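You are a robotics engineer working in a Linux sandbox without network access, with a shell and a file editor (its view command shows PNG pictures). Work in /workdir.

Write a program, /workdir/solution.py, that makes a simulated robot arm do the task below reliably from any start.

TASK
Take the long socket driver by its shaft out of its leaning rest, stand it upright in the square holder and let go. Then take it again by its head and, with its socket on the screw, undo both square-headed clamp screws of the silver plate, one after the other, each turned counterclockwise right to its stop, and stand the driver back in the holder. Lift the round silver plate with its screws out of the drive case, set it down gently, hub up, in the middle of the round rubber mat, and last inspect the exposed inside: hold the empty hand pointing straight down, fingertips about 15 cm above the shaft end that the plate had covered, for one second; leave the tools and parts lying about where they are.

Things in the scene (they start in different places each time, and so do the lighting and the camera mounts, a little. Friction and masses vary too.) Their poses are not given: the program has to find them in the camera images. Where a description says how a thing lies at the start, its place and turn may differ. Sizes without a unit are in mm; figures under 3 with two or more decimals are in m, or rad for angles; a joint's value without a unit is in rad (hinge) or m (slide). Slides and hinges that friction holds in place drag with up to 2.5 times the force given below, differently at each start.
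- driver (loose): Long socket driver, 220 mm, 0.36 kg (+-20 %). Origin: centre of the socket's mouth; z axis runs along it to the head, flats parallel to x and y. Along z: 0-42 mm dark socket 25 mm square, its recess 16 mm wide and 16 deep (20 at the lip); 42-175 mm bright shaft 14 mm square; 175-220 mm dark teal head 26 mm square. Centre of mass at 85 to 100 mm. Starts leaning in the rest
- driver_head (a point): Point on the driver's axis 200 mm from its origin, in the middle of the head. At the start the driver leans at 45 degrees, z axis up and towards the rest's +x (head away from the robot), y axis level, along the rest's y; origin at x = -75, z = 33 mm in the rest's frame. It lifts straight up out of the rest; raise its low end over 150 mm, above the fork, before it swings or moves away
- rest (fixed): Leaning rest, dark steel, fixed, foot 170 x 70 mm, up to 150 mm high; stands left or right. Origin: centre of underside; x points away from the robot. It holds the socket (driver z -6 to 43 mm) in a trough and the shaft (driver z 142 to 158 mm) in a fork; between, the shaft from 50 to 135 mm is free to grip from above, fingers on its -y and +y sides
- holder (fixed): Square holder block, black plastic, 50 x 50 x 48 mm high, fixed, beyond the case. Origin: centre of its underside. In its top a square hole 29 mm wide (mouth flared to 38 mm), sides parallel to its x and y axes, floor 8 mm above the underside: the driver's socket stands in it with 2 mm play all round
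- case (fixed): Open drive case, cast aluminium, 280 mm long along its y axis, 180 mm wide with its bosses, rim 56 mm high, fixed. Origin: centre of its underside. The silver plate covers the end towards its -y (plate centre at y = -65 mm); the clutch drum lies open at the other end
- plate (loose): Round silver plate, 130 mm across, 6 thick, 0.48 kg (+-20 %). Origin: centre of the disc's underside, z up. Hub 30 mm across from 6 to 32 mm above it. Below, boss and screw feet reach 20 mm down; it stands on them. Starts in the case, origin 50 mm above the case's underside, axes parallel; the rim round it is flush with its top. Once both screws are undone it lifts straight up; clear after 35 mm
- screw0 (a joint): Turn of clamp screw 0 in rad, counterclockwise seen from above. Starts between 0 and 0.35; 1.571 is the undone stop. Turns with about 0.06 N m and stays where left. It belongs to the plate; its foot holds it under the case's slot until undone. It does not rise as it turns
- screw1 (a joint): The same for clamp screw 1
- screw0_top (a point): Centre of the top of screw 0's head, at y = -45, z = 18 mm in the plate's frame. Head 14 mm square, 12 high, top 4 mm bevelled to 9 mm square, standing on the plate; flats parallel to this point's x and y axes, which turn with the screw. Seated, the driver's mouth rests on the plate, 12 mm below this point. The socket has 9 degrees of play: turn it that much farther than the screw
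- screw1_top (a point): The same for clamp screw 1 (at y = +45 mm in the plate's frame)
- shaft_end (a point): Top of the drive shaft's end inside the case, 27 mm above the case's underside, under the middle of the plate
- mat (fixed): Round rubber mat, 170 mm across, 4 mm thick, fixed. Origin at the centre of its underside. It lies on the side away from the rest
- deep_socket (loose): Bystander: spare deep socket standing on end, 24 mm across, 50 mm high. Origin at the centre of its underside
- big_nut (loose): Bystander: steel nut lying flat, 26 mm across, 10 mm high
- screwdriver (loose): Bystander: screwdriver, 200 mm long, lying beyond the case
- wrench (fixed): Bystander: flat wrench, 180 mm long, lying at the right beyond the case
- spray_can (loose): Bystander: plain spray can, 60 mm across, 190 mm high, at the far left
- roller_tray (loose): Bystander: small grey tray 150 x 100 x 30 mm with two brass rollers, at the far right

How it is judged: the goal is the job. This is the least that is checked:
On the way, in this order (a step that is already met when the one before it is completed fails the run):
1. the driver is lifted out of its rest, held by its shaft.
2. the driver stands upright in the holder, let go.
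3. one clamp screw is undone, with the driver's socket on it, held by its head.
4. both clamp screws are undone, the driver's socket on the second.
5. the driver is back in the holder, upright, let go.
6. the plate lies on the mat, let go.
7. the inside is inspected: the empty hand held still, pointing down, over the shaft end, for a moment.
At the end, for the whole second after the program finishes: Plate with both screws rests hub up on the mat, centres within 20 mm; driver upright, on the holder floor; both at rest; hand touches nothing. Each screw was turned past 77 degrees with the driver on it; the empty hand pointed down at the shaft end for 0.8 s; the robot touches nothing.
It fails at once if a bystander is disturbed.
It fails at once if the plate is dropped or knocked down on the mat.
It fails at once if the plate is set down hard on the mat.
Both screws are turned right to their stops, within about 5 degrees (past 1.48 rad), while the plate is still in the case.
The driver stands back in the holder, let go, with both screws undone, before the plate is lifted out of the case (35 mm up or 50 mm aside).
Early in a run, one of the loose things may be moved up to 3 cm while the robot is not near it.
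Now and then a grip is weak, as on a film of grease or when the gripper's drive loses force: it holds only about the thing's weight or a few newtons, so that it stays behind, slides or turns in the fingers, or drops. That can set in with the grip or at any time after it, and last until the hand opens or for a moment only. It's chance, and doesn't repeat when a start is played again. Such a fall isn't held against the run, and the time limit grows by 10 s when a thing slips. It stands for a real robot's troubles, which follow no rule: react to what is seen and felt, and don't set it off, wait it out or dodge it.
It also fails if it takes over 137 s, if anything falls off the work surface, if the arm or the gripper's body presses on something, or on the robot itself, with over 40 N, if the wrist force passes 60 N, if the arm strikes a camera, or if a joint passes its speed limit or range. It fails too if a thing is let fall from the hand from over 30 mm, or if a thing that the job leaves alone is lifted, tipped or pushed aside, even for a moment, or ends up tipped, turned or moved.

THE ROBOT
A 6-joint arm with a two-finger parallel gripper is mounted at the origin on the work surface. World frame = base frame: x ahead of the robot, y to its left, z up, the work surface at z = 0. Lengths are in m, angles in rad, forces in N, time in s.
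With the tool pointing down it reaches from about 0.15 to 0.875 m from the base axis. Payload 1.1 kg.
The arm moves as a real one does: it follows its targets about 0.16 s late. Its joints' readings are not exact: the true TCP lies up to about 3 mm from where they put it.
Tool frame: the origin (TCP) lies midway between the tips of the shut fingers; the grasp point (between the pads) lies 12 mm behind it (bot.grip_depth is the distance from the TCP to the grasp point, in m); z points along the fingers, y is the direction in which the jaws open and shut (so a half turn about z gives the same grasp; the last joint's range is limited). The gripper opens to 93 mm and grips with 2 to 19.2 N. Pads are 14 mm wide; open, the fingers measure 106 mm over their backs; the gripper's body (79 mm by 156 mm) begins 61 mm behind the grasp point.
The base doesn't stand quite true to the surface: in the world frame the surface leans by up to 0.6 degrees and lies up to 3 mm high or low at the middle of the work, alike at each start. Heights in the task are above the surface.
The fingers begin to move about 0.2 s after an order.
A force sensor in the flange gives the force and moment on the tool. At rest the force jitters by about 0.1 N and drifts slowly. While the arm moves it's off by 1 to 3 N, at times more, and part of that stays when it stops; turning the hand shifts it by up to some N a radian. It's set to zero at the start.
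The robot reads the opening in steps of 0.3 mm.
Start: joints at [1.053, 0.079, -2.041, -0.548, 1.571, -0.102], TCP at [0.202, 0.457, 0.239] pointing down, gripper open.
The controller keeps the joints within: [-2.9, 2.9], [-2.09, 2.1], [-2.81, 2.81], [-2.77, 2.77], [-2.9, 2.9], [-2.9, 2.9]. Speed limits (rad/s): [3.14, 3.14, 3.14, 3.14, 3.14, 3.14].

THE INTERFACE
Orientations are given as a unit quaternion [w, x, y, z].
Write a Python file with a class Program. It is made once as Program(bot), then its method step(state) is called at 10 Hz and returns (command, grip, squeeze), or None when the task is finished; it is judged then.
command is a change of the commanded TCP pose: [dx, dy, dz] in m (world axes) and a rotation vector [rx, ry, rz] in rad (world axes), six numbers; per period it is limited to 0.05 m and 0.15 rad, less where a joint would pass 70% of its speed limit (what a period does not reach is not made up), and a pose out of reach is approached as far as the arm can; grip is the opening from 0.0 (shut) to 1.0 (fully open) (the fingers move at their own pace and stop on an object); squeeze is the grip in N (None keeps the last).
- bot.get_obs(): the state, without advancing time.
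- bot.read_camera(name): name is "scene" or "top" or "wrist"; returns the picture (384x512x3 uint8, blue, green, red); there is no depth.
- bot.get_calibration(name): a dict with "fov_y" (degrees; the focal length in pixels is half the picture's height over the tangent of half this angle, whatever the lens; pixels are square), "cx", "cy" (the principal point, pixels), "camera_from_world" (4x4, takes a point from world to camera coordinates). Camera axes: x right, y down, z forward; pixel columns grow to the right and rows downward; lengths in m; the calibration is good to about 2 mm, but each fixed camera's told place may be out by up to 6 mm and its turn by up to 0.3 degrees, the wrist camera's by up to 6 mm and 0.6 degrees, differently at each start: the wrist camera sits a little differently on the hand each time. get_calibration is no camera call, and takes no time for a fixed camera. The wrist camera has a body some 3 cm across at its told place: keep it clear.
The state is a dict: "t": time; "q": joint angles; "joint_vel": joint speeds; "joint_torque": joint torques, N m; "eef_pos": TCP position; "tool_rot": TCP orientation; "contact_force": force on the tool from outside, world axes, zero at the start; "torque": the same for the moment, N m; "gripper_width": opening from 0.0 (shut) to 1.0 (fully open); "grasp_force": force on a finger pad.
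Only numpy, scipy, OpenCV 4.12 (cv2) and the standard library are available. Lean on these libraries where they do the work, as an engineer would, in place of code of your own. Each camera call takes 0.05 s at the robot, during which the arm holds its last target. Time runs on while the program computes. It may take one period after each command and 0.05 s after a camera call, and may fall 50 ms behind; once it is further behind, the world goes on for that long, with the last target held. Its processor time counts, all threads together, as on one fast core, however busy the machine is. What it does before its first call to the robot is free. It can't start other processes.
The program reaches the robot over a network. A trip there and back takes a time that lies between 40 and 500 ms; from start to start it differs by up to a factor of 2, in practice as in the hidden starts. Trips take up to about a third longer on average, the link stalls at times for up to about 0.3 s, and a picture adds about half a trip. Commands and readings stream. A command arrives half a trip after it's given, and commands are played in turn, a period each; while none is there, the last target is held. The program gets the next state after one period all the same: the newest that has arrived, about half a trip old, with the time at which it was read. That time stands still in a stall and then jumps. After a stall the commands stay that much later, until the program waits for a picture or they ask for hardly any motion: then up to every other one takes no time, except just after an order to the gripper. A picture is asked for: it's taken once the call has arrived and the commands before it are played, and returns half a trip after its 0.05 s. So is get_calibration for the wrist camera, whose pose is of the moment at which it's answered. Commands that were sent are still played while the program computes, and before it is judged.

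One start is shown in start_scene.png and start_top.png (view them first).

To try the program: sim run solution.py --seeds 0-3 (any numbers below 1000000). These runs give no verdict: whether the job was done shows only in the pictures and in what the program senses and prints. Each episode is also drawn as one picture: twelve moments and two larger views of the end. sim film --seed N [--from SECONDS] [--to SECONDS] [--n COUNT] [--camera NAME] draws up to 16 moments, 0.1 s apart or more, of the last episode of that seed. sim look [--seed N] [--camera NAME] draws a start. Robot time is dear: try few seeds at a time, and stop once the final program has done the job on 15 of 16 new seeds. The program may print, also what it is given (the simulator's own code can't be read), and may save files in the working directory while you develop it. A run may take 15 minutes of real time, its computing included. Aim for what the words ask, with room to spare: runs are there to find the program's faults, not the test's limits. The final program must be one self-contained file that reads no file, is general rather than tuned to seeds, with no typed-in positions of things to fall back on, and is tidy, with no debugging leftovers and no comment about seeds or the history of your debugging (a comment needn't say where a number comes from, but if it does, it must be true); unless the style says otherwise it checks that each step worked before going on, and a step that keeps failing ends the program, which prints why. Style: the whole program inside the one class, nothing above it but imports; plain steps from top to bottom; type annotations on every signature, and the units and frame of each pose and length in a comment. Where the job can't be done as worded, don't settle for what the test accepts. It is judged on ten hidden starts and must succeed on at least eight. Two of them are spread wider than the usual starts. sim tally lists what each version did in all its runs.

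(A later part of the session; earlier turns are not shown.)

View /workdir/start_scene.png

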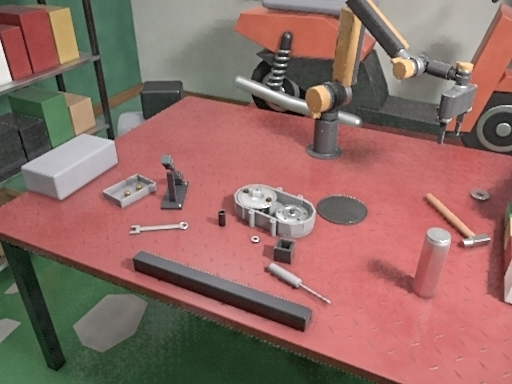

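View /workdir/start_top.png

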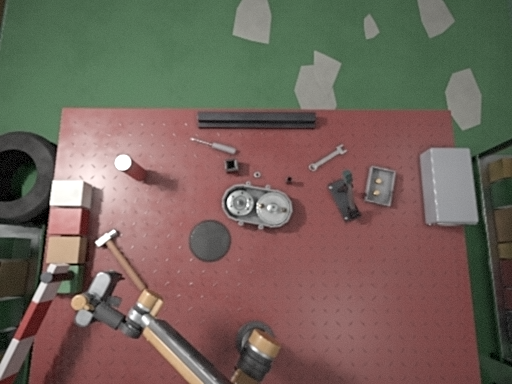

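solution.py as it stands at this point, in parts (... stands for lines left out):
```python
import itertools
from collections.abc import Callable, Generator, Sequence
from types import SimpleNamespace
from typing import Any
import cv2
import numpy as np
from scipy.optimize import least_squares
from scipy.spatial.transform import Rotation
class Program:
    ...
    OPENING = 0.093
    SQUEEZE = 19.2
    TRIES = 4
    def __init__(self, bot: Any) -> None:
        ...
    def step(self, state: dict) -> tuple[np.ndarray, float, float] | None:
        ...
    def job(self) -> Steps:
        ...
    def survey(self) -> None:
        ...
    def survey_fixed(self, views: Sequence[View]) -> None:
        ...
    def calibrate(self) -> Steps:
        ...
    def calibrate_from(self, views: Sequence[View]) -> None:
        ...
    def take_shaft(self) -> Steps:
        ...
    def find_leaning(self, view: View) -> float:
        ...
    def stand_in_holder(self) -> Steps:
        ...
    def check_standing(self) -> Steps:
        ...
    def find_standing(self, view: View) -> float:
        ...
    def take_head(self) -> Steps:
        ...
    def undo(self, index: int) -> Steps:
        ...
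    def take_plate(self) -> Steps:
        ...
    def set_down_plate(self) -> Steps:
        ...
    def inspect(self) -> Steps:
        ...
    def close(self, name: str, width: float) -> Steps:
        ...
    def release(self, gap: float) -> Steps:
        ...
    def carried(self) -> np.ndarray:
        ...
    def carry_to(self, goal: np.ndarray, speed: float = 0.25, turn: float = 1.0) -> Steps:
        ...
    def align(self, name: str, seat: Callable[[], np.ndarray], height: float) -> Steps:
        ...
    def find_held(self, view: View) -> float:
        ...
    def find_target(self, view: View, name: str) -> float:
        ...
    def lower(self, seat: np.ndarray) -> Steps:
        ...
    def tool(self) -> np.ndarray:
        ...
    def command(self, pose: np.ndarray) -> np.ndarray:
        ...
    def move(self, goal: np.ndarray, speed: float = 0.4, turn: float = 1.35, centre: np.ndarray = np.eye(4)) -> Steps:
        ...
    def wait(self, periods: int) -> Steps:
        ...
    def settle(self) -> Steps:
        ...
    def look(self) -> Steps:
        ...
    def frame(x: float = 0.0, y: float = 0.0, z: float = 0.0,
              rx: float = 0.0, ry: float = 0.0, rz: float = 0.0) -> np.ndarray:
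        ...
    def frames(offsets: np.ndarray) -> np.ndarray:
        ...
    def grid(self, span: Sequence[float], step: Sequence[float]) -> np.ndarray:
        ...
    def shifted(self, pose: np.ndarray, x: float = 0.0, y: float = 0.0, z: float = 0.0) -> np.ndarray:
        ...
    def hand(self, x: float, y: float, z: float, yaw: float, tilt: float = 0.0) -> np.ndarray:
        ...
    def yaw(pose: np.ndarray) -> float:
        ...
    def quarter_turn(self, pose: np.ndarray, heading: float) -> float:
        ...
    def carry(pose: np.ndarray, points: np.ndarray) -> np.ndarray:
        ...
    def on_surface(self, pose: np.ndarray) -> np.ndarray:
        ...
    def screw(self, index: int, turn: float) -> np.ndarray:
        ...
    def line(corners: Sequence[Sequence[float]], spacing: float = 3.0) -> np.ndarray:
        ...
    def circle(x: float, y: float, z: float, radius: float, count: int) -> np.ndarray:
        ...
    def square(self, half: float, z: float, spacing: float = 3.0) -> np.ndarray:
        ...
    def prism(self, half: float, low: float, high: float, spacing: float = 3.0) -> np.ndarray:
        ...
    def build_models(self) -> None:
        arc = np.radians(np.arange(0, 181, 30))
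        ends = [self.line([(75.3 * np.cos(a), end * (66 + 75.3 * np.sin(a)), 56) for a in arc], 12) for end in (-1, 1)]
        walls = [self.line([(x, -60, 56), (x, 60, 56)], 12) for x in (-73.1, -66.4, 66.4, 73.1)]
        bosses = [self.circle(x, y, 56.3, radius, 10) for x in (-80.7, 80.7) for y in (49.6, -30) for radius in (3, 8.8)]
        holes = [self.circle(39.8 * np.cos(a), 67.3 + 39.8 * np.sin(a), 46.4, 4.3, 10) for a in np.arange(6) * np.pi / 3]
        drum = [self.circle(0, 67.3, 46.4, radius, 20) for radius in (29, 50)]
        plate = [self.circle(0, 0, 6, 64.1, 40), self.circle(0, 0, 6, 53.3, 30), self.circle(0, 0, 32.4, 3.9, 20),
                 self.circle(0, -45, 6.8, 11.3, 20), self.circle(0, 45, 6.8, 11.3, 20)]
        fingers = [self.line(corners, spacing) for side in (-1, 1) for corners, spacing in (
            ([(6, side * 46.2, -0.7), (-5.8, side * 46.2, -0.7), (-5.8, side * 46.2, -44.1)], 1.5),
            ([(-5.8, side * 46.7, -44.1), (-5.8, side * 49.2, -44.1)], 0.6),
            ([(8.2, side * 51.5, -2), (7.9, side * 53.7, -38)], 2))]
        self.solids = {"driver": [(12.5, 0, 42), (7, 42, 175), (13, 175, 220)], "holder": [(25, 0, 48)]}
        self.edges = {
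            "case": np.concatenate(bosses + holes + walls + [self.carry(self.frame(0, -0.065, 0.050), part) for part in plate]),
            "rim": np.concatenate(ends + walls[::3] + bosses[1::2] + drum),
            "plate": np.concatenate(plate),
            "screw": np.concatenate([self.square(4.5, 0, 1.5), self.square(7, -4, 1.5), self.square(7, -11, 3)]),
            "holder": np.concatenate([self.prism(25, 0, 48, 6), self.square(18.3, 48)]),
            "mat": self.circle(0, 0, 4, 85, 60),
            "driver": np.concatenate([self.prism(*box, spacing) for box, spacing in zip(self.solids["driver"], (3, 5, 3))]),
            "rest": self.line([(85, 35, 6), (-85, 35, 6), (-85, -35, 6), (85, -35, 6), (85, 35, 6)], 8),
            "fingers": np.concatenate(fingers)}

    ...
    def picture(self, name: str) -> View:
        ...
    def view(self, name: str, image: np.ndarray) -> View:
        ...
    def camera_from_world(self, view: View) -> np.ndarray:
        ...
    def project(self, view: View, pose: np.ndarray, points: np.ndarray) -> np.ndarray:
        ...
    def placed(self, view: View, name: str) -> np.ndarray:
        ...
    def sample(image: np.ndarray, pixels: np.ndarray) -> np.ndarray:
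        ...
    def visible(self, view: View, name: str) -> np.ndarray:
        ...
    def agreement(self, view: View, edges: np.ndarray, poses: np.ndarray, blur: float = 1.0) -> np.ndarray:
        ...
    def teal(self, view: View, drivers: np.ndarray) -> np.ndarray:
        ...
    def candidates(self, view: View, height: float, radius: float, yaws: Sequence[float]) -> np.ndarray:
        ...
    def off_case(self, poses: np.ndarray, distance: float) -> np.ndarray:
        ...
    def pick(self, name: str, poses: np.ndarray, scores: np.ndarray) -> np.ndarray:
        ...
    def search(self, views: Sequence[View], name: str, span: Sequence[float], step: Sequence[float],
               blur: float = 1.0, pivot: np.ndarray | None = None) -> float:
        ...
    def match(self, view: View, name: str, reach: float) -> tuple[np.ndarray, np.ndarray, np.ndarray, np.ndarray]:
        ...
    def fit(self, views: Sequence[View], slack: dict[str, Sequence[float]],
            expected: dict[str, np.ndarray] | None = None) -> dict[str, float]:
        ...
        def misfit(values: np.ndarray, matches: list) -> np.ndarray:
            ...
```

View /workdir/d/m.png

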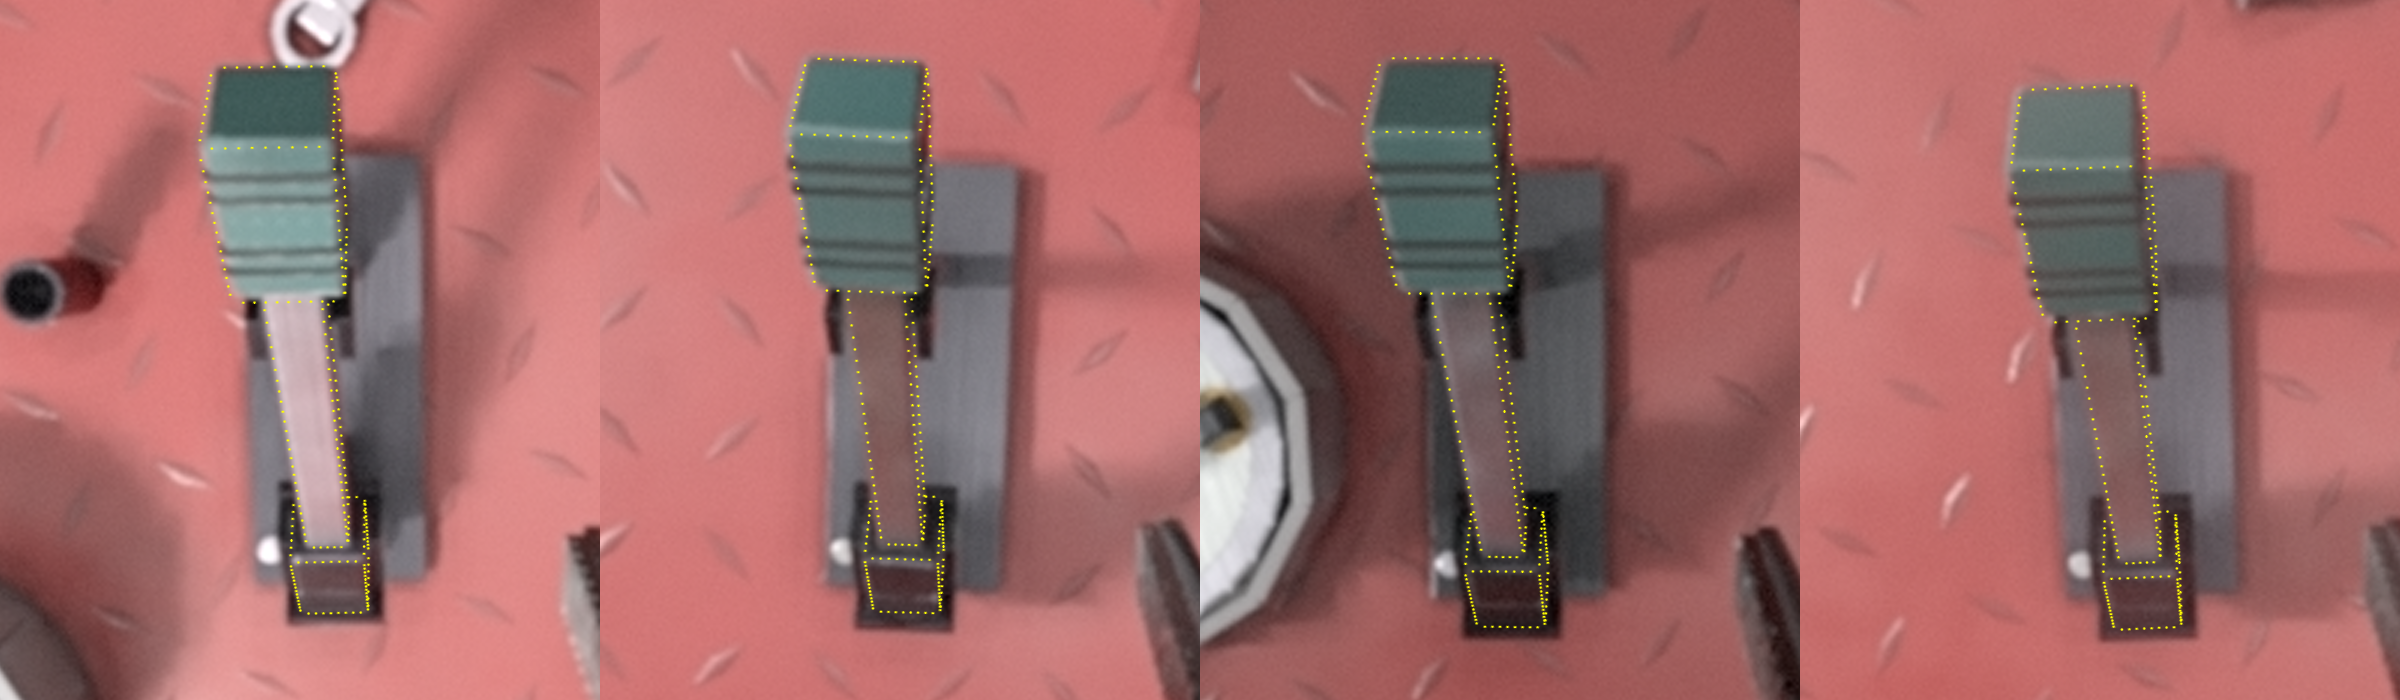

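```bash
cd /workdir; sed -i 's/(13, 175, 220)\], "holder"/(12.6, 175.4, 219.5)], "holder"/' solution.py; cat > go.sh <<'E'
cat solution.py devtail.py > dev.py; sim run dev.py --seeds $1
E
sh go.sh 6; python3 tl.py e -1; python3 tl.py v -1
```

View /workdir/d/m.png

```text
seed 6: ran (93.69 s, 0.71 s of it while the program computed)
  peaks (forces smoothed over 0.04 s; joint_speed as a share of its limit): {'wrist_N': 42.1, 'joint_speed': 0.7}
  printed:
    d/r_1799214594913525.pkl
seed 6 drawn, picture: /workdir/pics/film_17_6.png
1 run
0.9 calibrate
7.2   fit v3 {'case': (np.float64(0.95), [486.8, 84.3, -2.7, 0.2, 0.1, -4.2]), 'fingers': (np.float64(0.98), '')}
7.2   fit v3 {'holder': (np.float64(0.94), [660.7, 149.1, -3.0, 0.2, 0.1, -0.8])}
7.2 take_shaft
9.5   fit v4 {'driver': (np.float64(0.87), [495.8, -171.9, 31.2, 7.5, 44.6, -18.4])}
10.7   close driver 0.014
13.3 stand_in_holder
15.3   align holder 0.052
16.7     fit v5 {'driver': (np.float64(0.92), [660.1, 148.8, 55.4, 0.2, 0.7, -0.3])}
16.7     fit v5 {'holder': (np.float64(0.0), [654.7, 143.2, -3.0, 0.2, 0.1, -2.5])}
17.9     fit v6 {'driver': (np.float64(0.93), [654.1, 143.8, 56.7, 0.4, 0.2, -2.4])}
17.9     fit v6 {'holder': (np.float64(0.0), [648.4, 137.4, -3.1, 0.2, 0.1, -4.2])}
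19.1     fit v7 {'driver': (np.float64(0.92), [649.6, 137.4, 56.7, 0.2, -0.2, -4.1])}
19.1     fit v7 {'holder': (np.float64(0.0), [642.0, 131.9, -3.1, 0.2, 0.1, -6.0])}
19.4   lower
22.1   release 0.06
23.0 take_head
23.0   check_standing
25.0     fit v8 {'driver': (np.float64(0.42), [647.0, 133.6, 4.9, 0.3, 0.2, -14.1])}
25.9   close driver 0.026
28.1 undo 1
29.3   align plate 0.022
30.4     fit v9 {'driver': (np.float64(0.39), [487.5, 64.4, 71.4, 0.6, -1.1, 4.4])}
30.4     fit v9 {'plate': (np.float64(0.94), [482.6, 18.7, 47.0, 0.2, 0.1, -4.1])}
30.7   lower
41.9 undo 0
45.5   align plate 0.022
46.6     fit v10 {'driver': (np.float64(0.43), [482.2, -25.5, 79.0, 0.7, -0.4, -90.1])}
46.6     fit v10 {'plate': (np.float64(0.98), [484.8, 17.9, 47.2, 0.2, 0.1, -4.6])}
46.8   lower
58.2 stand_in_holder
59.8   align holder 0.052
61.2     fit v11 {'driver': (np.float64(0.35), [626.6, 133.2, 59.2, 0.2, 3.0, -5.9])}
61.2     fit v11 {'holder': (np.float64(0.26), [649.1, 136.9, -3.1, 0.2, 0.1, -5.7])}
62.8     fit v12 {'driver': (np.float64(0.39), [664.3, 135.0, 53.2, 0.4, -3.4, -5.6])}
62.8     fit v12 {'holder': (np.float64(0.43), [655.5, 144.5, -3.0, 0.2, 0.1, -3.0])}
64.1     fit v13 {'driver': (np.float64(0.5), [675.0, 143.4, 53.2, 0.1, -4.3, -3.0])}
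64.1     fit v13 {'holder': (np.float64(0.87), [660.9, 150.9, -3.1, 0.2, 0.1, -0.9])}
64.8   lower
70.4   release 0.06
71.3 check_standing
72.3   fit v14 {'driver': (np.float64(0.42), [665.2, 145.1, 4.9, 0.3, 0.1, -10.4])}
72.3 take_plate
75.5   fit v15 {'plate': (np.float64(0.93), [482.7, 17.0, 47.4, 0.2, 0.1, -4.0])}
76.5   close plate 0.03
79.2 set_down_plate
82.9   lower
86.9   release 0.06
88.9 inspect
```

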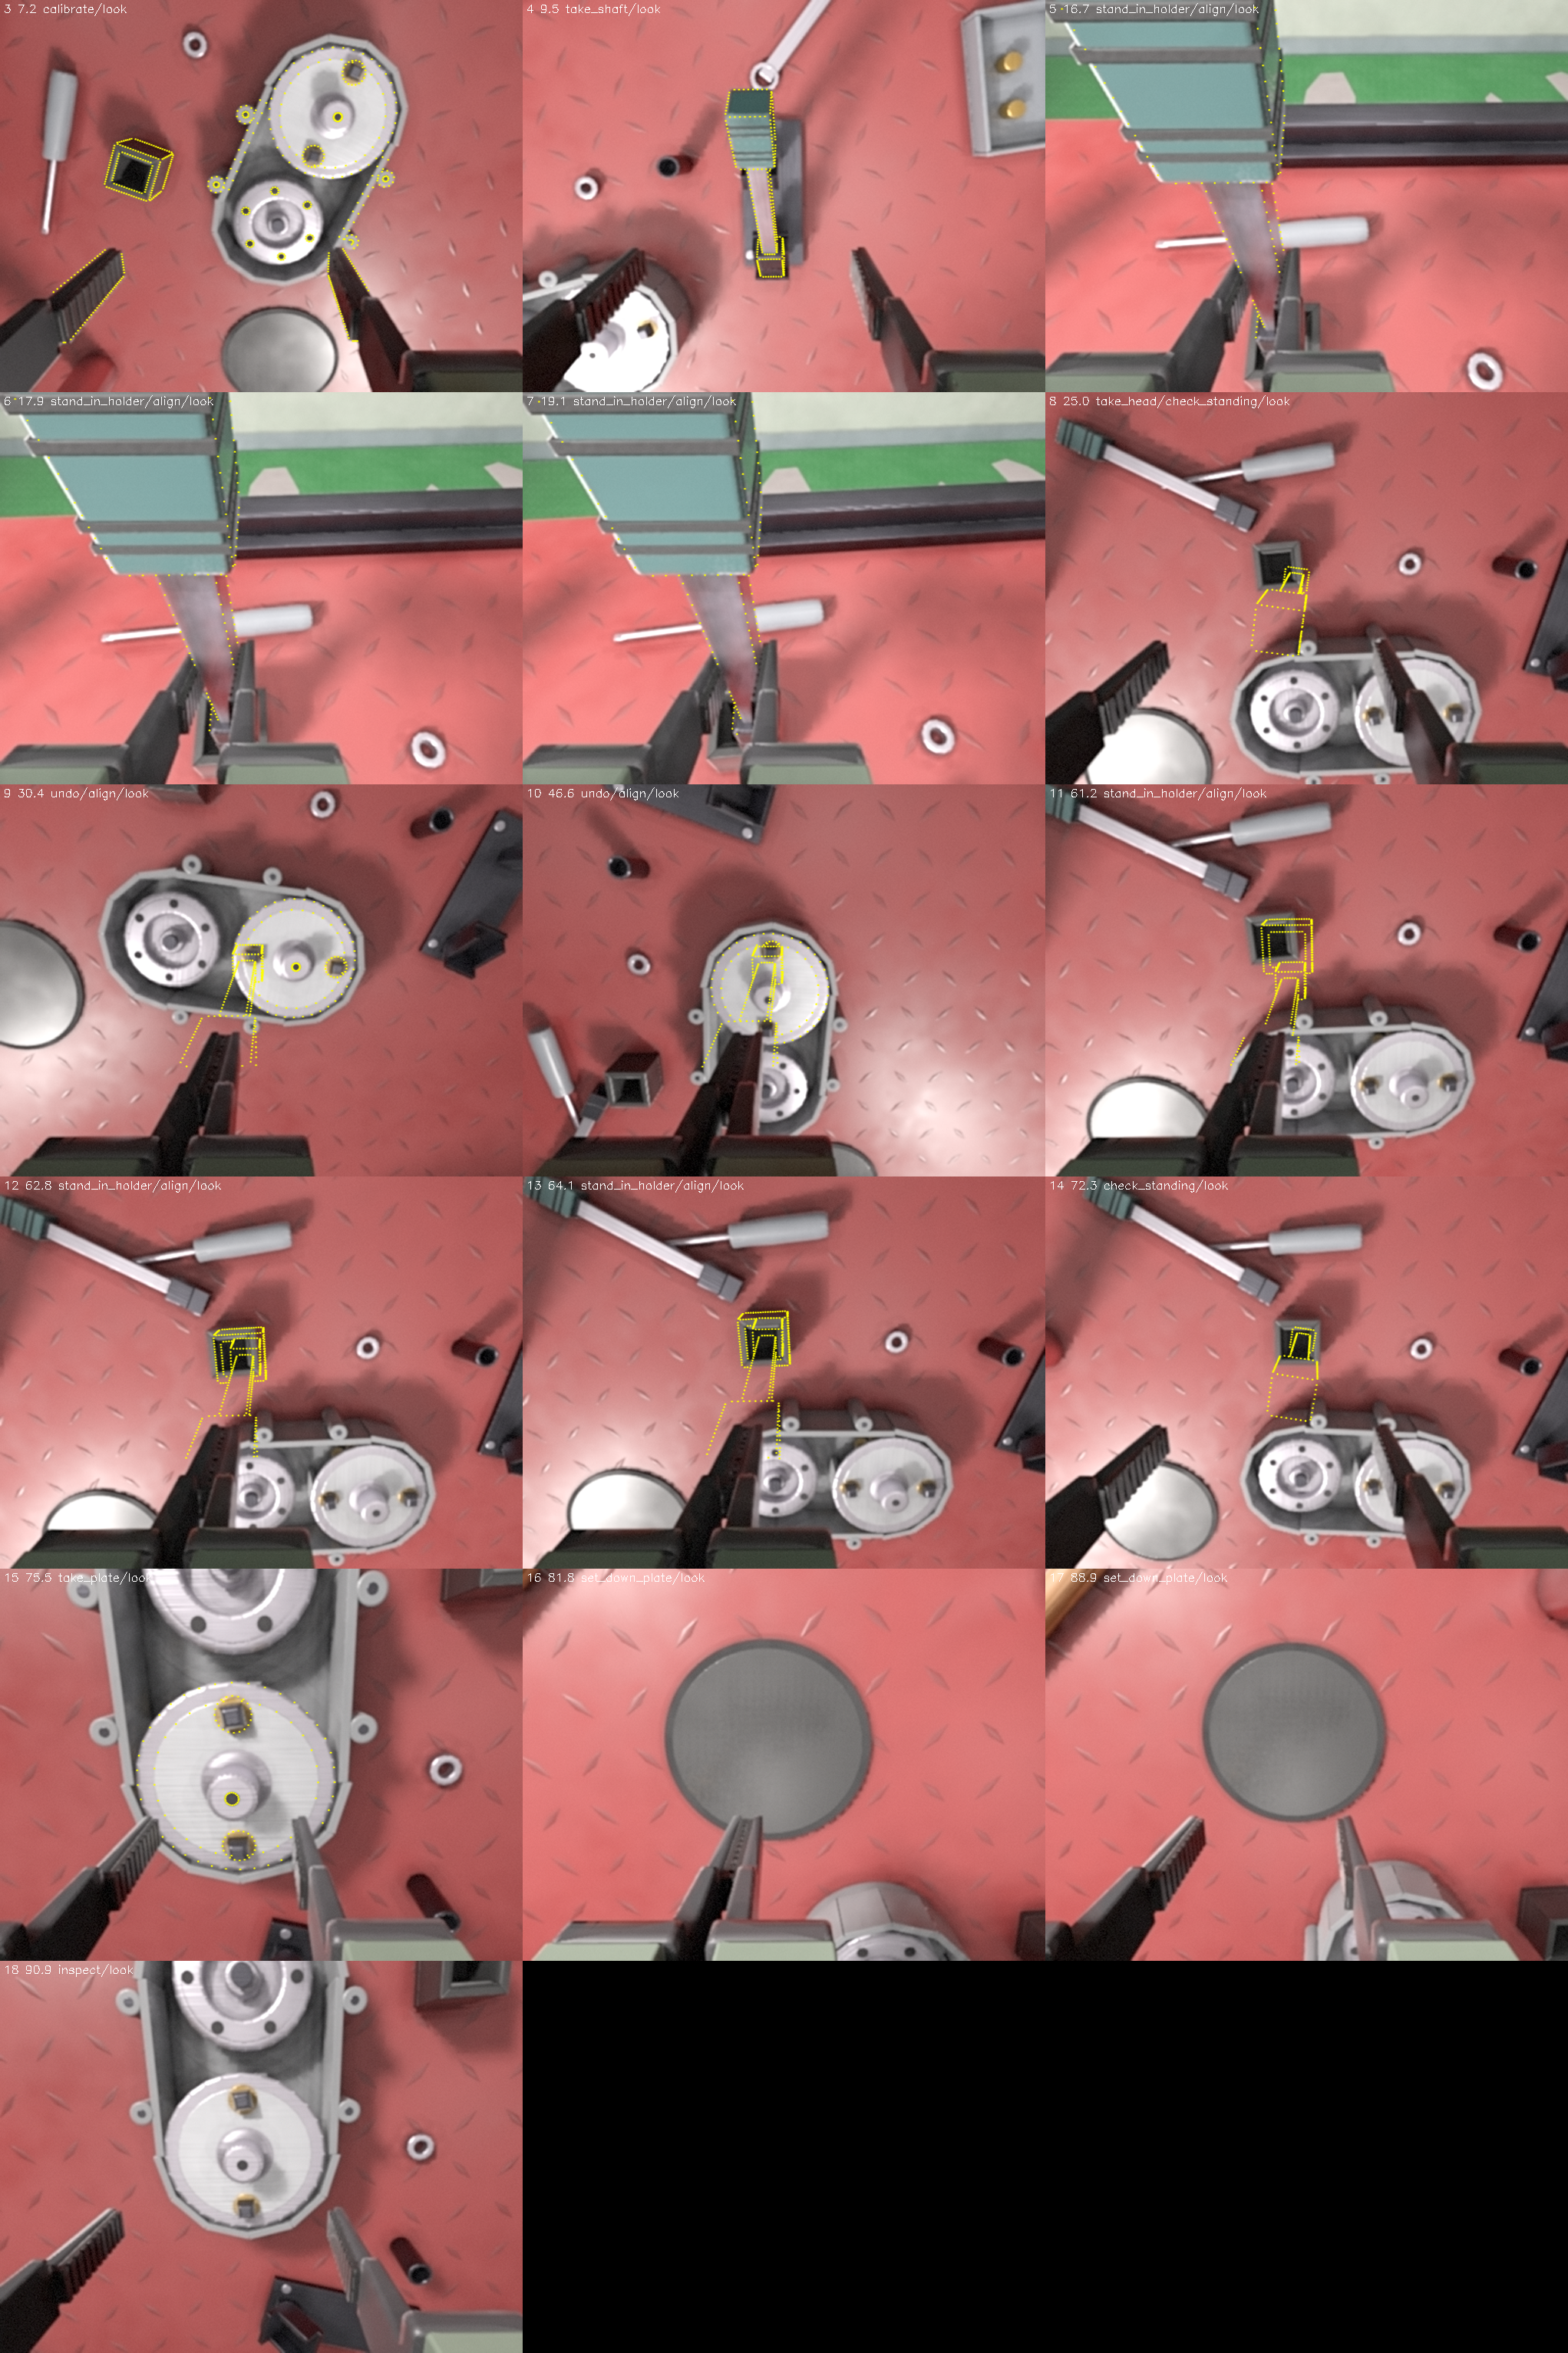

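```bash
cd /workdir; python3 tl.py t -1 10.4 14; echo; python3 tl.py t -1 19.2 23.2; echo; python3 tl.py t -1 76.4 80
```

```text
10.48 [ 557.8  -195.11  128.81] tz90.4 yaw-19.6 F [ 3.68 -6.98  1.15] M [-25.09  -2.98  27.23] w50.1 g0.0 take_shaft/move
10.61 [ 559.18 -195.1   124.46] tz89.1 yaw-19.5 F [ 3.33 -8.28  1.59] M [-26.55  -1.05  27.03] w50.1 g0.0 take_shaft/move
10.70 [ 559.97 -195.07  117.55] tz89.1 yaw-19.4 F [ 3.97 -8.66  1.6 ] M [-27.23  -0.39  26.21] w50.1 g0.0 take_shaft/close/wait
10.81 [ 560.49 -195.02  107.49] tz89.1 yaw-19.4 F [ 3.65 -8.24  0.08] M [-25.76  -3.27  28.36] w50.1 g0.0 take_shaft/close/wait
10.91 [ 561.19 -195.17  100.36] tz89.1 yaw-19.4 F [ 3.11 -8.38  1.8 ] M [-27.54  -1.61  28.64] w50.1 g0.0 take_shaft/close/wait
10.99 [ 561.41 -195.18   94.43] tz89.1 yaw-19.4 F [ 3.48 -7.66  1.11] M [-25.56  -3.18  28.41] w50.1 g0.0 take_shaft/close/wait
11.11 [ 561.72 -195.23   89.5 ] tz89.1 yaw-19.4 F [ 3.49 -7.98  1.46] M [-26.91  -2.15  28.12] w50.1 g0.0 take_shaft/close/wait
11.21 [ 562.32 -195.5    88.81] tz89.1 yaw-19.4 F [ 3.98 -8.03  1.3 ] M [-26.91  -4.57  28.95] w50.1 g0.0 take_shaft/close/wait
11.30 [ 562.68 -195.62   89.02] tz89.1 yaw-19.4 F [ 3.56 -8.04  1.34] M [-28.32  -3.6   28.64] w37.9 g0.0 take_shaft/close/settle/wait
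11.41 [ 562.77 -195.84   89.18] tz89.1 yaw-19.4 F [ 2.18 -7.64  2.57] M [-36.89  15.85  29.34] w13.8 g19.2 take_shaft/close/settle/wait
11.49 [ 562.79 -195.8    89.19] tz90.1 yaw-19.4 F [ 2.13 -7.57  2.58] M [-20.91  21.18  29.73] w13.8 g19.2 take_shaft/move
11.93 [ 562.81 -195.79   89.18] tz93.9 yaw-19.4 F [ 0.49 -8.13  4.25] M [-25.72  46.07  27.81] w13.8 g19.2 take_shaft/move
11.97 [ 562.79 -195.79   89.18] tz100.3 yaw-19.4 F [-0.29 -7.82  4.75] M [-26.1   51.83  28.81] w13.8 g19.2 take_shaft/move
12.13 [ 562.8  -195.79   89.16] tz107.8 yaw-19.4 F [-1.41 -7.46  6.  ] M [-21.8   74.16  28.16] w13.8 g19.2 take_shaft/move
12.22 [ 562.81 -195.79   89.17] tz114.3 yaw-19.4 F [-1.65 -7.44  6.08] M [-22.62  75.29  27.82] w13.8 g19.2 take_shaft/move
12.22 [ 562.81 -195.79   89.17] tz118.0 yaw-19.4 F [-1.65 -7.44  6.08] M [-22.62  75.29  27.82] w13.8 g19.2 take_shaft/move
12.42 [ 562.48 -195.19   89.59] tz119.1 yaw-19.4 F [ 4.31 -8.24 -1.92] M [-31.88 -19.42  27.1 ] w13.8 g19.2 take_shaft/move
12.52 [ 561.77 -194.86   93.37] tz122.5 yaw-19.4 F [ 3.99 -8.08 -3.09] M [-24.46   0.83  30.35] w13.8 g19.2 take_shaft/move
12.62 [ 562.21 -195.15   98.69] tz135.0 yaw-19.4 F [ 4.14 -8.48 -3.27] M [-25.09  -0.76  28.59] w13.8 g19.2 take_shaft/move
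12.72 [ 562.24 -195.22  104.1 ] tz156.6 yaw-19.4 F [ 2.94 -7.29 -3.3 ] M [-22.15  -0.74  28.49] w13.8 g19.2 take_shaft/move
12.82 [ 562.81 -195.54  111.83] tz181.6 yaw-19.4 F [ 3.06 -7.22 -2.8 ] M [-21.72  -1.95  26.65] w13.8 g19.2 take_shaft/move
12.92 [ 563.05 -195.67  116.39] tz206.6 yaw-19.4 F [ 3.42 -7.88 -2.12] M [-23.92   0.18  28.14] w13.8 g19.2 take_shaft/move
13.02 [ 562.88 -195.61  118.61] tz228.1 yaw-19.4 F [ 3.82 -7.68 -3.42] M [-22.49  -0.82  27.73] w13.8 g19.2 take_shaft/move
13.11 [ 562.39 -195.42  120.93] tz240.6 yaw-19.4 F [ 3.6  -8.04 -3.44] M [-23.49  -0.09  28.43] w13.8 g19.2 take_shaft/move
13.21 [ 562.13 -195.31  129.6 ] tz244.1 yaw-19.4 F [ 4.33 -7.44 -4.39] M [-23.48   0.57  28.57] w13.8 g19.2 take_shaft/move
13.31 [ 562.42 -195.44  147.01] tz244.0 yaw-19.4 F [ 3.79 -9.29 -4.33] M [-23.35  -1.9   29.15] w13.8 g19.2 stand_in_holder/carry_to/move
13.43 [ 563.01 -195.69  174.38] tz243.6 yaw-19.4 F [ 2.81 -7.77 -3.65] M [-22.52  -0.9   27.42] w13.8 g19.2 stand_in_holder/carry_to/move
13.52 [ 563.28 -195.8   197.16] tz242.7 yaw-19.4 F [ 3.39 -6.72 -3.94] M [-24.33  -0.95  28.2 ] w13.8 g19.2 stand_in_holder/carry_to/move
13.61 [ 563.46 -195.9   218.05] tz241.2 yaw-19.4 F [ 3.89 -6.99 -2.61] M [-23.42  -2.12  27.57] w13.8 g19.2 stand_in_holder/carry_to/move
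13.71 [ 563.51 -195.92  234.6 ] tz239.3 yaw-19.4 F [ 3.26 -7.92 -2.36] M [-24.07  -0.5   28.25] w13.8 g19.2 stand_in_holder/carry_to/move
13.78 [ 563.35 -195.86  241.05] tz237.0 yaw-19.4 F [ 3.4  -7.95 -1.43] M [-24.31   0.45  26.66] w13.8 g19.2 stand_in_holder/carry_to/move
13.88 [ 563.05 -195.42  243.15] tz234.6 yaw-19.4 F [ 3.34 -8.78 -2.42] M [-27.74   2.73  28.22] w13.8 g19.2 stand_in_holder/carry_to/move

19.26 [657.85 135.83 149.95] tz150.1 yaw-5.0 F [ 3.21 -6.05  2.34] M [-30.73  72.52   3.42] w13.8 g19.2 stand_in_holder/align/carry_to/move
19.32 [657.85 135.85 149.95] tz150.1 yaw-5.0 F [ 3.18 -6.09  2.45] M [-31.    72.4    3.92] w13.8 g19.2 stand_in_holder/align/carry_to/move
19.44 [657.69 135.67 149.89] tz149.9 yaw-5.0 F [ 3.32 -6.2   2.69] M [-31.95  71.46   4.89] w13.8 g19.2 stand_in_holder/lower/carry_to/move
19.53 [656.87 134.87 149.86] tz149.3 yaw-5.3 F [ 3.12 -5.99  2.43] M [-30.17  71.46   4.96] w13.8 g19.2 stand_in_holder/lower/carry_to/move
19.66 [654.16 132.77 150.  ] tz147.8 yaw-5.9 F [ 3.52 -5.54  2.95] M [-31.28  71.     4.93] w13.8 g19.2 stand_in_holder/lower/carry_to/move
19.71 [652.96 131.88 150.04] tz145.4 yaw-6.2 F [ 3.14 -6.18  3.1 ] M [-31.86  72.99   3.46] w13.8 g19.2 stand_in_holder/lower/carry_to/move
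19.86 [651.07 130.35 150.21] tz142.6 yaw-6.7 F [ 3.32 -6.05  2.67] M [-31.25  72.65   3.93] w13.8 g19.2 stand_in_holder/lower/carry_to/move
19.96 [650.85 130.11 150.16] tz139.6 yaw-6.8 F [ 3.24 -5.97  2.93] M [-29.88  72.54   4.07] w13.8 g19.2 stand_in_holder/lower/carry_to/move
20.02 [650.84 130.04 150.4 ] tz136.6 yaw-6.8 F [ 3.02 -5.71  2.84] M [-29.53  71.91   4.76] w13.8 g19.2 stand_in_holder/lower/carry_to/move
20.15 [650.59 129.98 149.14] tz133.6 yaw-6.9 F [ 3.35 -5.3   3.45] M [-29.13  69.53   5.26] w13.8 g19.2 stand_in_holder/lower/carry_to/move
20.15 [650.59 129.98 149.14] tz130.6 yaw-6.9 F [ 3.35 -5.3   3.45] M [-29.13  69.53   5.26] w13.8 g19.2 stand_in_holder/lower/carry_to/move
20.35 [650.39 129.93 143.59] tz127.6 yaw-6.8 F [ 2.63 -6.01  2.64] M [-29.21  72.82   3.43] w13.8 g19.2 stand_in_holder/lower/carry_to/move
20.43 [650.48 129.96 141.13] tz124.6 yaw-6.8 F [ 2.93 -5.93  3.  ] M [-31.51  73.34   4.22] w13.8 g19.2 stand_in_holder/lower/carry_to/move
20.56 [650.53 129.97 139.4 ] tz121.6 yaw-6.8 F [ 2.68 -6.68  3.49] M [-33.2   72.83   3.3 ] w13.8 g19.2 stand_in_holder/lower/carry_to/move
20.65 [650.74 129.99 138.29] tz118.6 yaw-6.8 F [ 2.84 -6.31  2.73] M [-31.54  71.1    4.15] w13.8 g19.2 stand_in_holder/lower/carry_to/move
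20.76 [650.94 129.87 136.06] tz115.6 yaw-6.9 F [ 2.   -6.64  7.71] M [-37.37  26.52   0.81] w13.8 g19.2 stand_in_holder/lower/carry_to/move
20.84 [651.69 129.91 135.98] tz112.6 yaw-7.0 F [ 0.64 -6.75 13.11] M [-47.9  -21.06  -4.19] w13.8 g19.2 stand_in_holder/lower/carry_to/move
20.93 [652.57 129.82 135.93] tz109.6 yaw-7.2 F [ 0.38 -7.01 17.69] M [-64.2  -84.75  -8.78] w13.8 g19.2 stand_in_holder/lower/carry_to/move
21.04 [653.6  129.78 135.79] tz106.8 yaw-7.4 F [-0.21 -7.71 22.52] M [ -78.87 -153.04  -11.76] w13.8 g19.2 stand_in_holder/lower/carry_to/move
21.10 [654.15 129.79 135.68] tz104.5 yaw-7.5 F [ 0.39 -7.76 25.49] M [ -86.03 -191.42  -13.94] w13.8 g19.2 stand_in_holder/lower/carry_to/move
21.25 [655.47 129.75 135.19] tz103.0 yaw-7.8 F [ 0.02 -6.92 31.62] M [-102.39 -284.74  -14.92] w13.8 g19.2 stand_in_holder/lower/carry_to/move
21.37 [656.46 129.79 134.57] tz102.3 yaw-8.0 F [ 0.01 -7.1  36.36] M [-113.46 -351.56  -15.92] w13.8 g19.2 stand_in_holder/lower/carry_to/move
21.45 [657.08 129.82 133.89] tz102.1 yaw-8.1 F [-0.25 -7.02 39.34] M [-118.31 -390.95  -15.85] w13.8 g19.2 stand_in_holder/lower/carry_to/move
21.56 [657.72 129.89 132.44] tz102.1 yaw-8.2 F [ 0.04 -7.23 41.28] M [-121.85 -430.01  -13.01] w13.8 g19.2 stand_in_holder/lower/settle/wait
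21.66 [658.08 129.94 130.47] tz102.1 yaw-8.3 F [ 0.56 -6.73 42.53] M [-123.36 -450.53   -9.08] w13.8 g19.2 stand_in_holder/lower/settle/wait
21.74 [658.24 129.97 128.63] tz102.1 yaw-8.3 F [ 0.13 -6.84 43.2 ] M [-124.05 -456.06   -8.98] w13.8 g19.2 stand_in_holder/release/wait
22.18 [658.46 130.02 125.08] tz102.1 yaw-8.3 F [ 0.42 -6.37 43.08] M [-123.57 -468.3    -9.21] w13.8 g19.2 stand_in_holder/release/wait
22.27 [658.46 130.   125.06] tz102.1 yaw-8.3 F [ 0.41 -6.3  43.1 ] M [-123.88 -468.21   -8.62] w13.8 g19.2 stand_in_holder/release/wait
22.38 [658.47 130.02 125.09] tz102.1 yaw-8.3 F [ 0.51 -6.56 43.13] M [-124.1  -467.87   -8.05] w13.8 g19.2 stand_in_holder/release/wait
22.46 [658.47 130.03 125.08] tz102.1 yaw-8.3 F [ 0.5  -6.27 43.09] M [-123.07 -468.13   -8.8 ] w13.8 g19.2 stand_in_holder/release/wait
22.55 [656.1  130.93 114.84] tz102.1 yaw-7.5 F [ 3.58 -4.24  6.35] M [-33.74  23.31   8.46] w18.7 g0.0 stand_in_holder/release/wait
22.67 [651.72 130.09 103.66] tz111.1 yaw-6.9 F [ 2.72 -5.8   5.14] M [-34.21  25.36   4.78] w48.2 g0.0 stand_in_holder/move
22.78 [651.19 130.03 102.43] tz129.0 yaw-6.9 F [ 3.34 -6.    6.13] M [-34.21  23.09   4.57] w59.0 g0.0 stand_in_holder/move
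22.87 [651.   130.05 102.25] tz138.0 yaw-6.9 F [ 3.07 -5.57  6.36] M [-35.88  22.14   4.71] w59.8 g0.0 stand_in_holder/move
22.96 [650.85 130.11 102.1 ] tz139.5 yaw-6.8 F [ 3.   -5.9   6.06] M [-35.94  22.6    4.32] w60.1 g0.0 take_head/check_standing/move
23.03 [650.65 130.04 101.94] tz145.5 yaw-6.8 F [ 3.42 -6.44  7.04] M [-36.32  18.44   4.6 ] w60.1 g0.0 take_head/check_standing/move
23.16 [642.07 130.41 104.68] tz157.6 yaw-6.8 F [ 3.58 -6.96  4.97] M [-35.99  22.6    4.44] w60.1 g0.0 take_head/check_standing/move

76.47 [483.21  17.41  81.96] tz60.4 yaw85.4 F [-1.7   1.42  0.18] M [ 1.22  6.12 -4.58] w60.1 g0.0 take_plate/close/wait
76.58 [482.85  17.22  73.44] tz60.4 yaw85.4 F [-2.16  0.39  0.01] M [ 2.23  5.14 -2.9 ] w60.1 g0.0 take_plate/close/wait
76.66 [482.49  17.09  67.18] tz60.4 yaw85.4 F [-2.31  0.98  0.21] M [ 1.38  5.45 -3.43] w60.1 g0.0 take_plate/close/wait
76.78 [482.18  16.99  61.55] tz60.4 yaw85.4 F [-2.24  1.13  0.34] M [ 1.89  4.79 -2.59] w60.1 g0.0 take_plate/close/wait
76.86 [482.25  16.95  60.04] tz60.4 yaw85.4 F [-2.13  0.65  0.06] M [ 2.12  5.91 -3.15] w60.1 g0.0 take_plate/close/wait
76.93 [482.4   16.93  59.75] tz60.4 yaw85.4 F [-2.37  0.51 -0.  ] M [ 1.79  6.4  -4.39] w60.1 g0.0 take_plate/close/wait
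77.08 [482.56  16.92  59.81] tz60.4 yaw85.4 F [-2.04  0.64 -0.24] M [ 1.49  5.98 -3.91] w32.5 g0.0 take_plate/close/settle/wait
77.16 [482.65  16.9   59.83] tz60.4 yaw85.4 F [-1.58  0.54  0.13] M [ 1.78  1.65 -4.8 ] w29.2 g19.2 take_plate/close/settle/wait
77.25 [482.65  16.91  59.83] tz61.0 yaw85.4 F [-1.46  0.43  0.6 ] M [ 0.86  2.28 -4.49] w29.2 g19.2 take_plate/move
77.65 [482.67  16.91  59.8 ] tz63.5 yaw85.4 F [-1.94  0.81  2.34] M [ 2.64 12.45 -3.99] w29.2 g19.2 take_plate/move
77.73 [482.68  16.91  59.79] tz67.9 yaw85.4 F [-2.04  0.89  2.87] M [ 2.56 14.33 -5.09] w29.2 g19.2 take_plate/move
77.83 [482.67  16.91  59.78] tz72.9 yaw85.4 F [-1.93  0.73  3.29] M [ 3.25 16.54 -4.04] w29.2 g19.2 take_plate/move
77.95 [482.68  16.9   59.79] tz77.9 yaw85.4 F [-1.72  0.72  3.5 ] M [ 1.86  7.49 -4.5 ] w29.2 g19.2 take_plate/move
78.03 [482.58  16.9   59.8 ] tz82.9 yaw85.4 F [1.76 0.32 1.23] M [ -2.08 -56.44  -2.76] w29.2 g19.2 take_plate/move
78.11 [481.04  17.01  59.88] tz87.2 yaw85.4 F [-1.61  0.11 -4.33] M [ 2.06 -3.98 -3.57] w29.2 g19.2 take_plate/move
78.21 [480.52  17.05  62.84] tz89.7 yaw85.4 F [ 1.17 -0.22 -6.73] M [ -4.63 -69.34  -3.34] w29.2 g19.2 take_plate/move
78.30 [479.44  17.05  65.73] tz90.4 yaw85.4 F [ 17.94  -0.7  -34.39] M [  -4.91 -339.6     2.22] w29.5 g18.9 take_plate/move
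78.43 [478.87  16.86  69.21] tz91.7 yaw85.3 F [ 18.8   -0.42 -35.46] M [ -14.47 -355.4     0.64] w29.5 g18.6 take_plate/move
78.54 [478.75  16.76  73.72] tz96.7 yaw85.3 F [ 19.19  -0.57 -35.84] M [ -19.72 -355.44    0.05] w29.2 g18.5 take_plate/move
78.65 [478.7   16.74  78.41] tz105.4 yaw85.3 F [ 18.43  -0.99 -33.98] M [ -22.74 -343.84   -0.77] w29.0 g18.5 take_plate/move
78.75 [478.61  16.74  81.52] tz115.4 yaw85.3 F [ 19.46  -0.53 -36.09] M [ -22.32 -360.21   -0.14] w28.4 g18.4 take_plate/move
78.84 [478.65  16.72  83.12] tz124.0 yaw85.3 F [ 18.9   -1.39 -35.13] M [ -27.06 -361.58   -3.54] w27.9 g18.4 take_plate/move
78.91 [481.01  16.53  85.98] tz129.0 yaw85.3 F [ 0.46 -1.37 -1.31] M [-3.24 -5.32 -2.69] w18.9 g0.0 take_plate/move
79.04 [481.15  16.51  92.79] tz130.4 yaw85.3 F [-2.16  1.16 -0.21] M [ 1.7   8.54 -3.64] w1.1 g0.0 take_plate/move
79.15 [481.43  16.47 100.7 ] tz130.4 yaw85.3 F [-2.39  1.57 -0.71] M [ 3.04  6.99 -2.62] w0.5 g0.0 set_down_plate/carry_to/move
79.25 [482.08  16.44 110.3 ] tz130.3 yaw85.3 F [-2.83  0.58  0.1 ] M [ 1.88  6.42 -4.2 ] w0.5 g0.0 set_down_plate/carry_to/move
79.35 [482.53  16.4  119.52] tz130.3 yaw85.3 F [-2.07  0.72 -0.5 ] M [ 2.92  9.59 -4.9 ] w0.5 g0.0 set_down_plate/carry_to/move
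79.41 [482.65  16.42 123.69] tz130.3 yaw85.3 F [-1.72  0.62  0.62] M [ 2.06  5.89 -3.91] w0.5 g0.0 set_down_plate/carry_to/move
79.55 [482.55  16.7  128.73] tz130.3 yaw85.4 F [-2.83  0.58 -0.09] M [ 3.14  8.91 -5.66] w0.5 g0.0 set_down_plate/carry_to/move
79.62 [482.24  17.4  129.19] tz130.3 yaw85.4 F [-2.83  0.39 -0.09] M [ 0.95  8.1  -5.35] w0.5 g0.0 set_down_plate/carry_to/move
79.75 [481.95  21.99 129.82] tz130.2 yaw85.3 F [-2.15  0.56  0.5 ] M [-0.68  3.6  -3.11] w0.5 g0.0 set_down_plate/carry_to/move
79.85 [479.53  31.51 129.62] tz130.2 yaw85.3 F [-1.93  0.37 -0.12] M [-0.05  6.64 -4.38] w0.5 g0.0 set_down_plate/carry_to/move
79.95 [475.85  47.15 129.5 ] tz130.2 yaw85.3 F [-1.9  -0.1  -0.15] M [-1.39  4.68 -4.04] w0.5 g0.0 set_down_plate/carry_to/move
```

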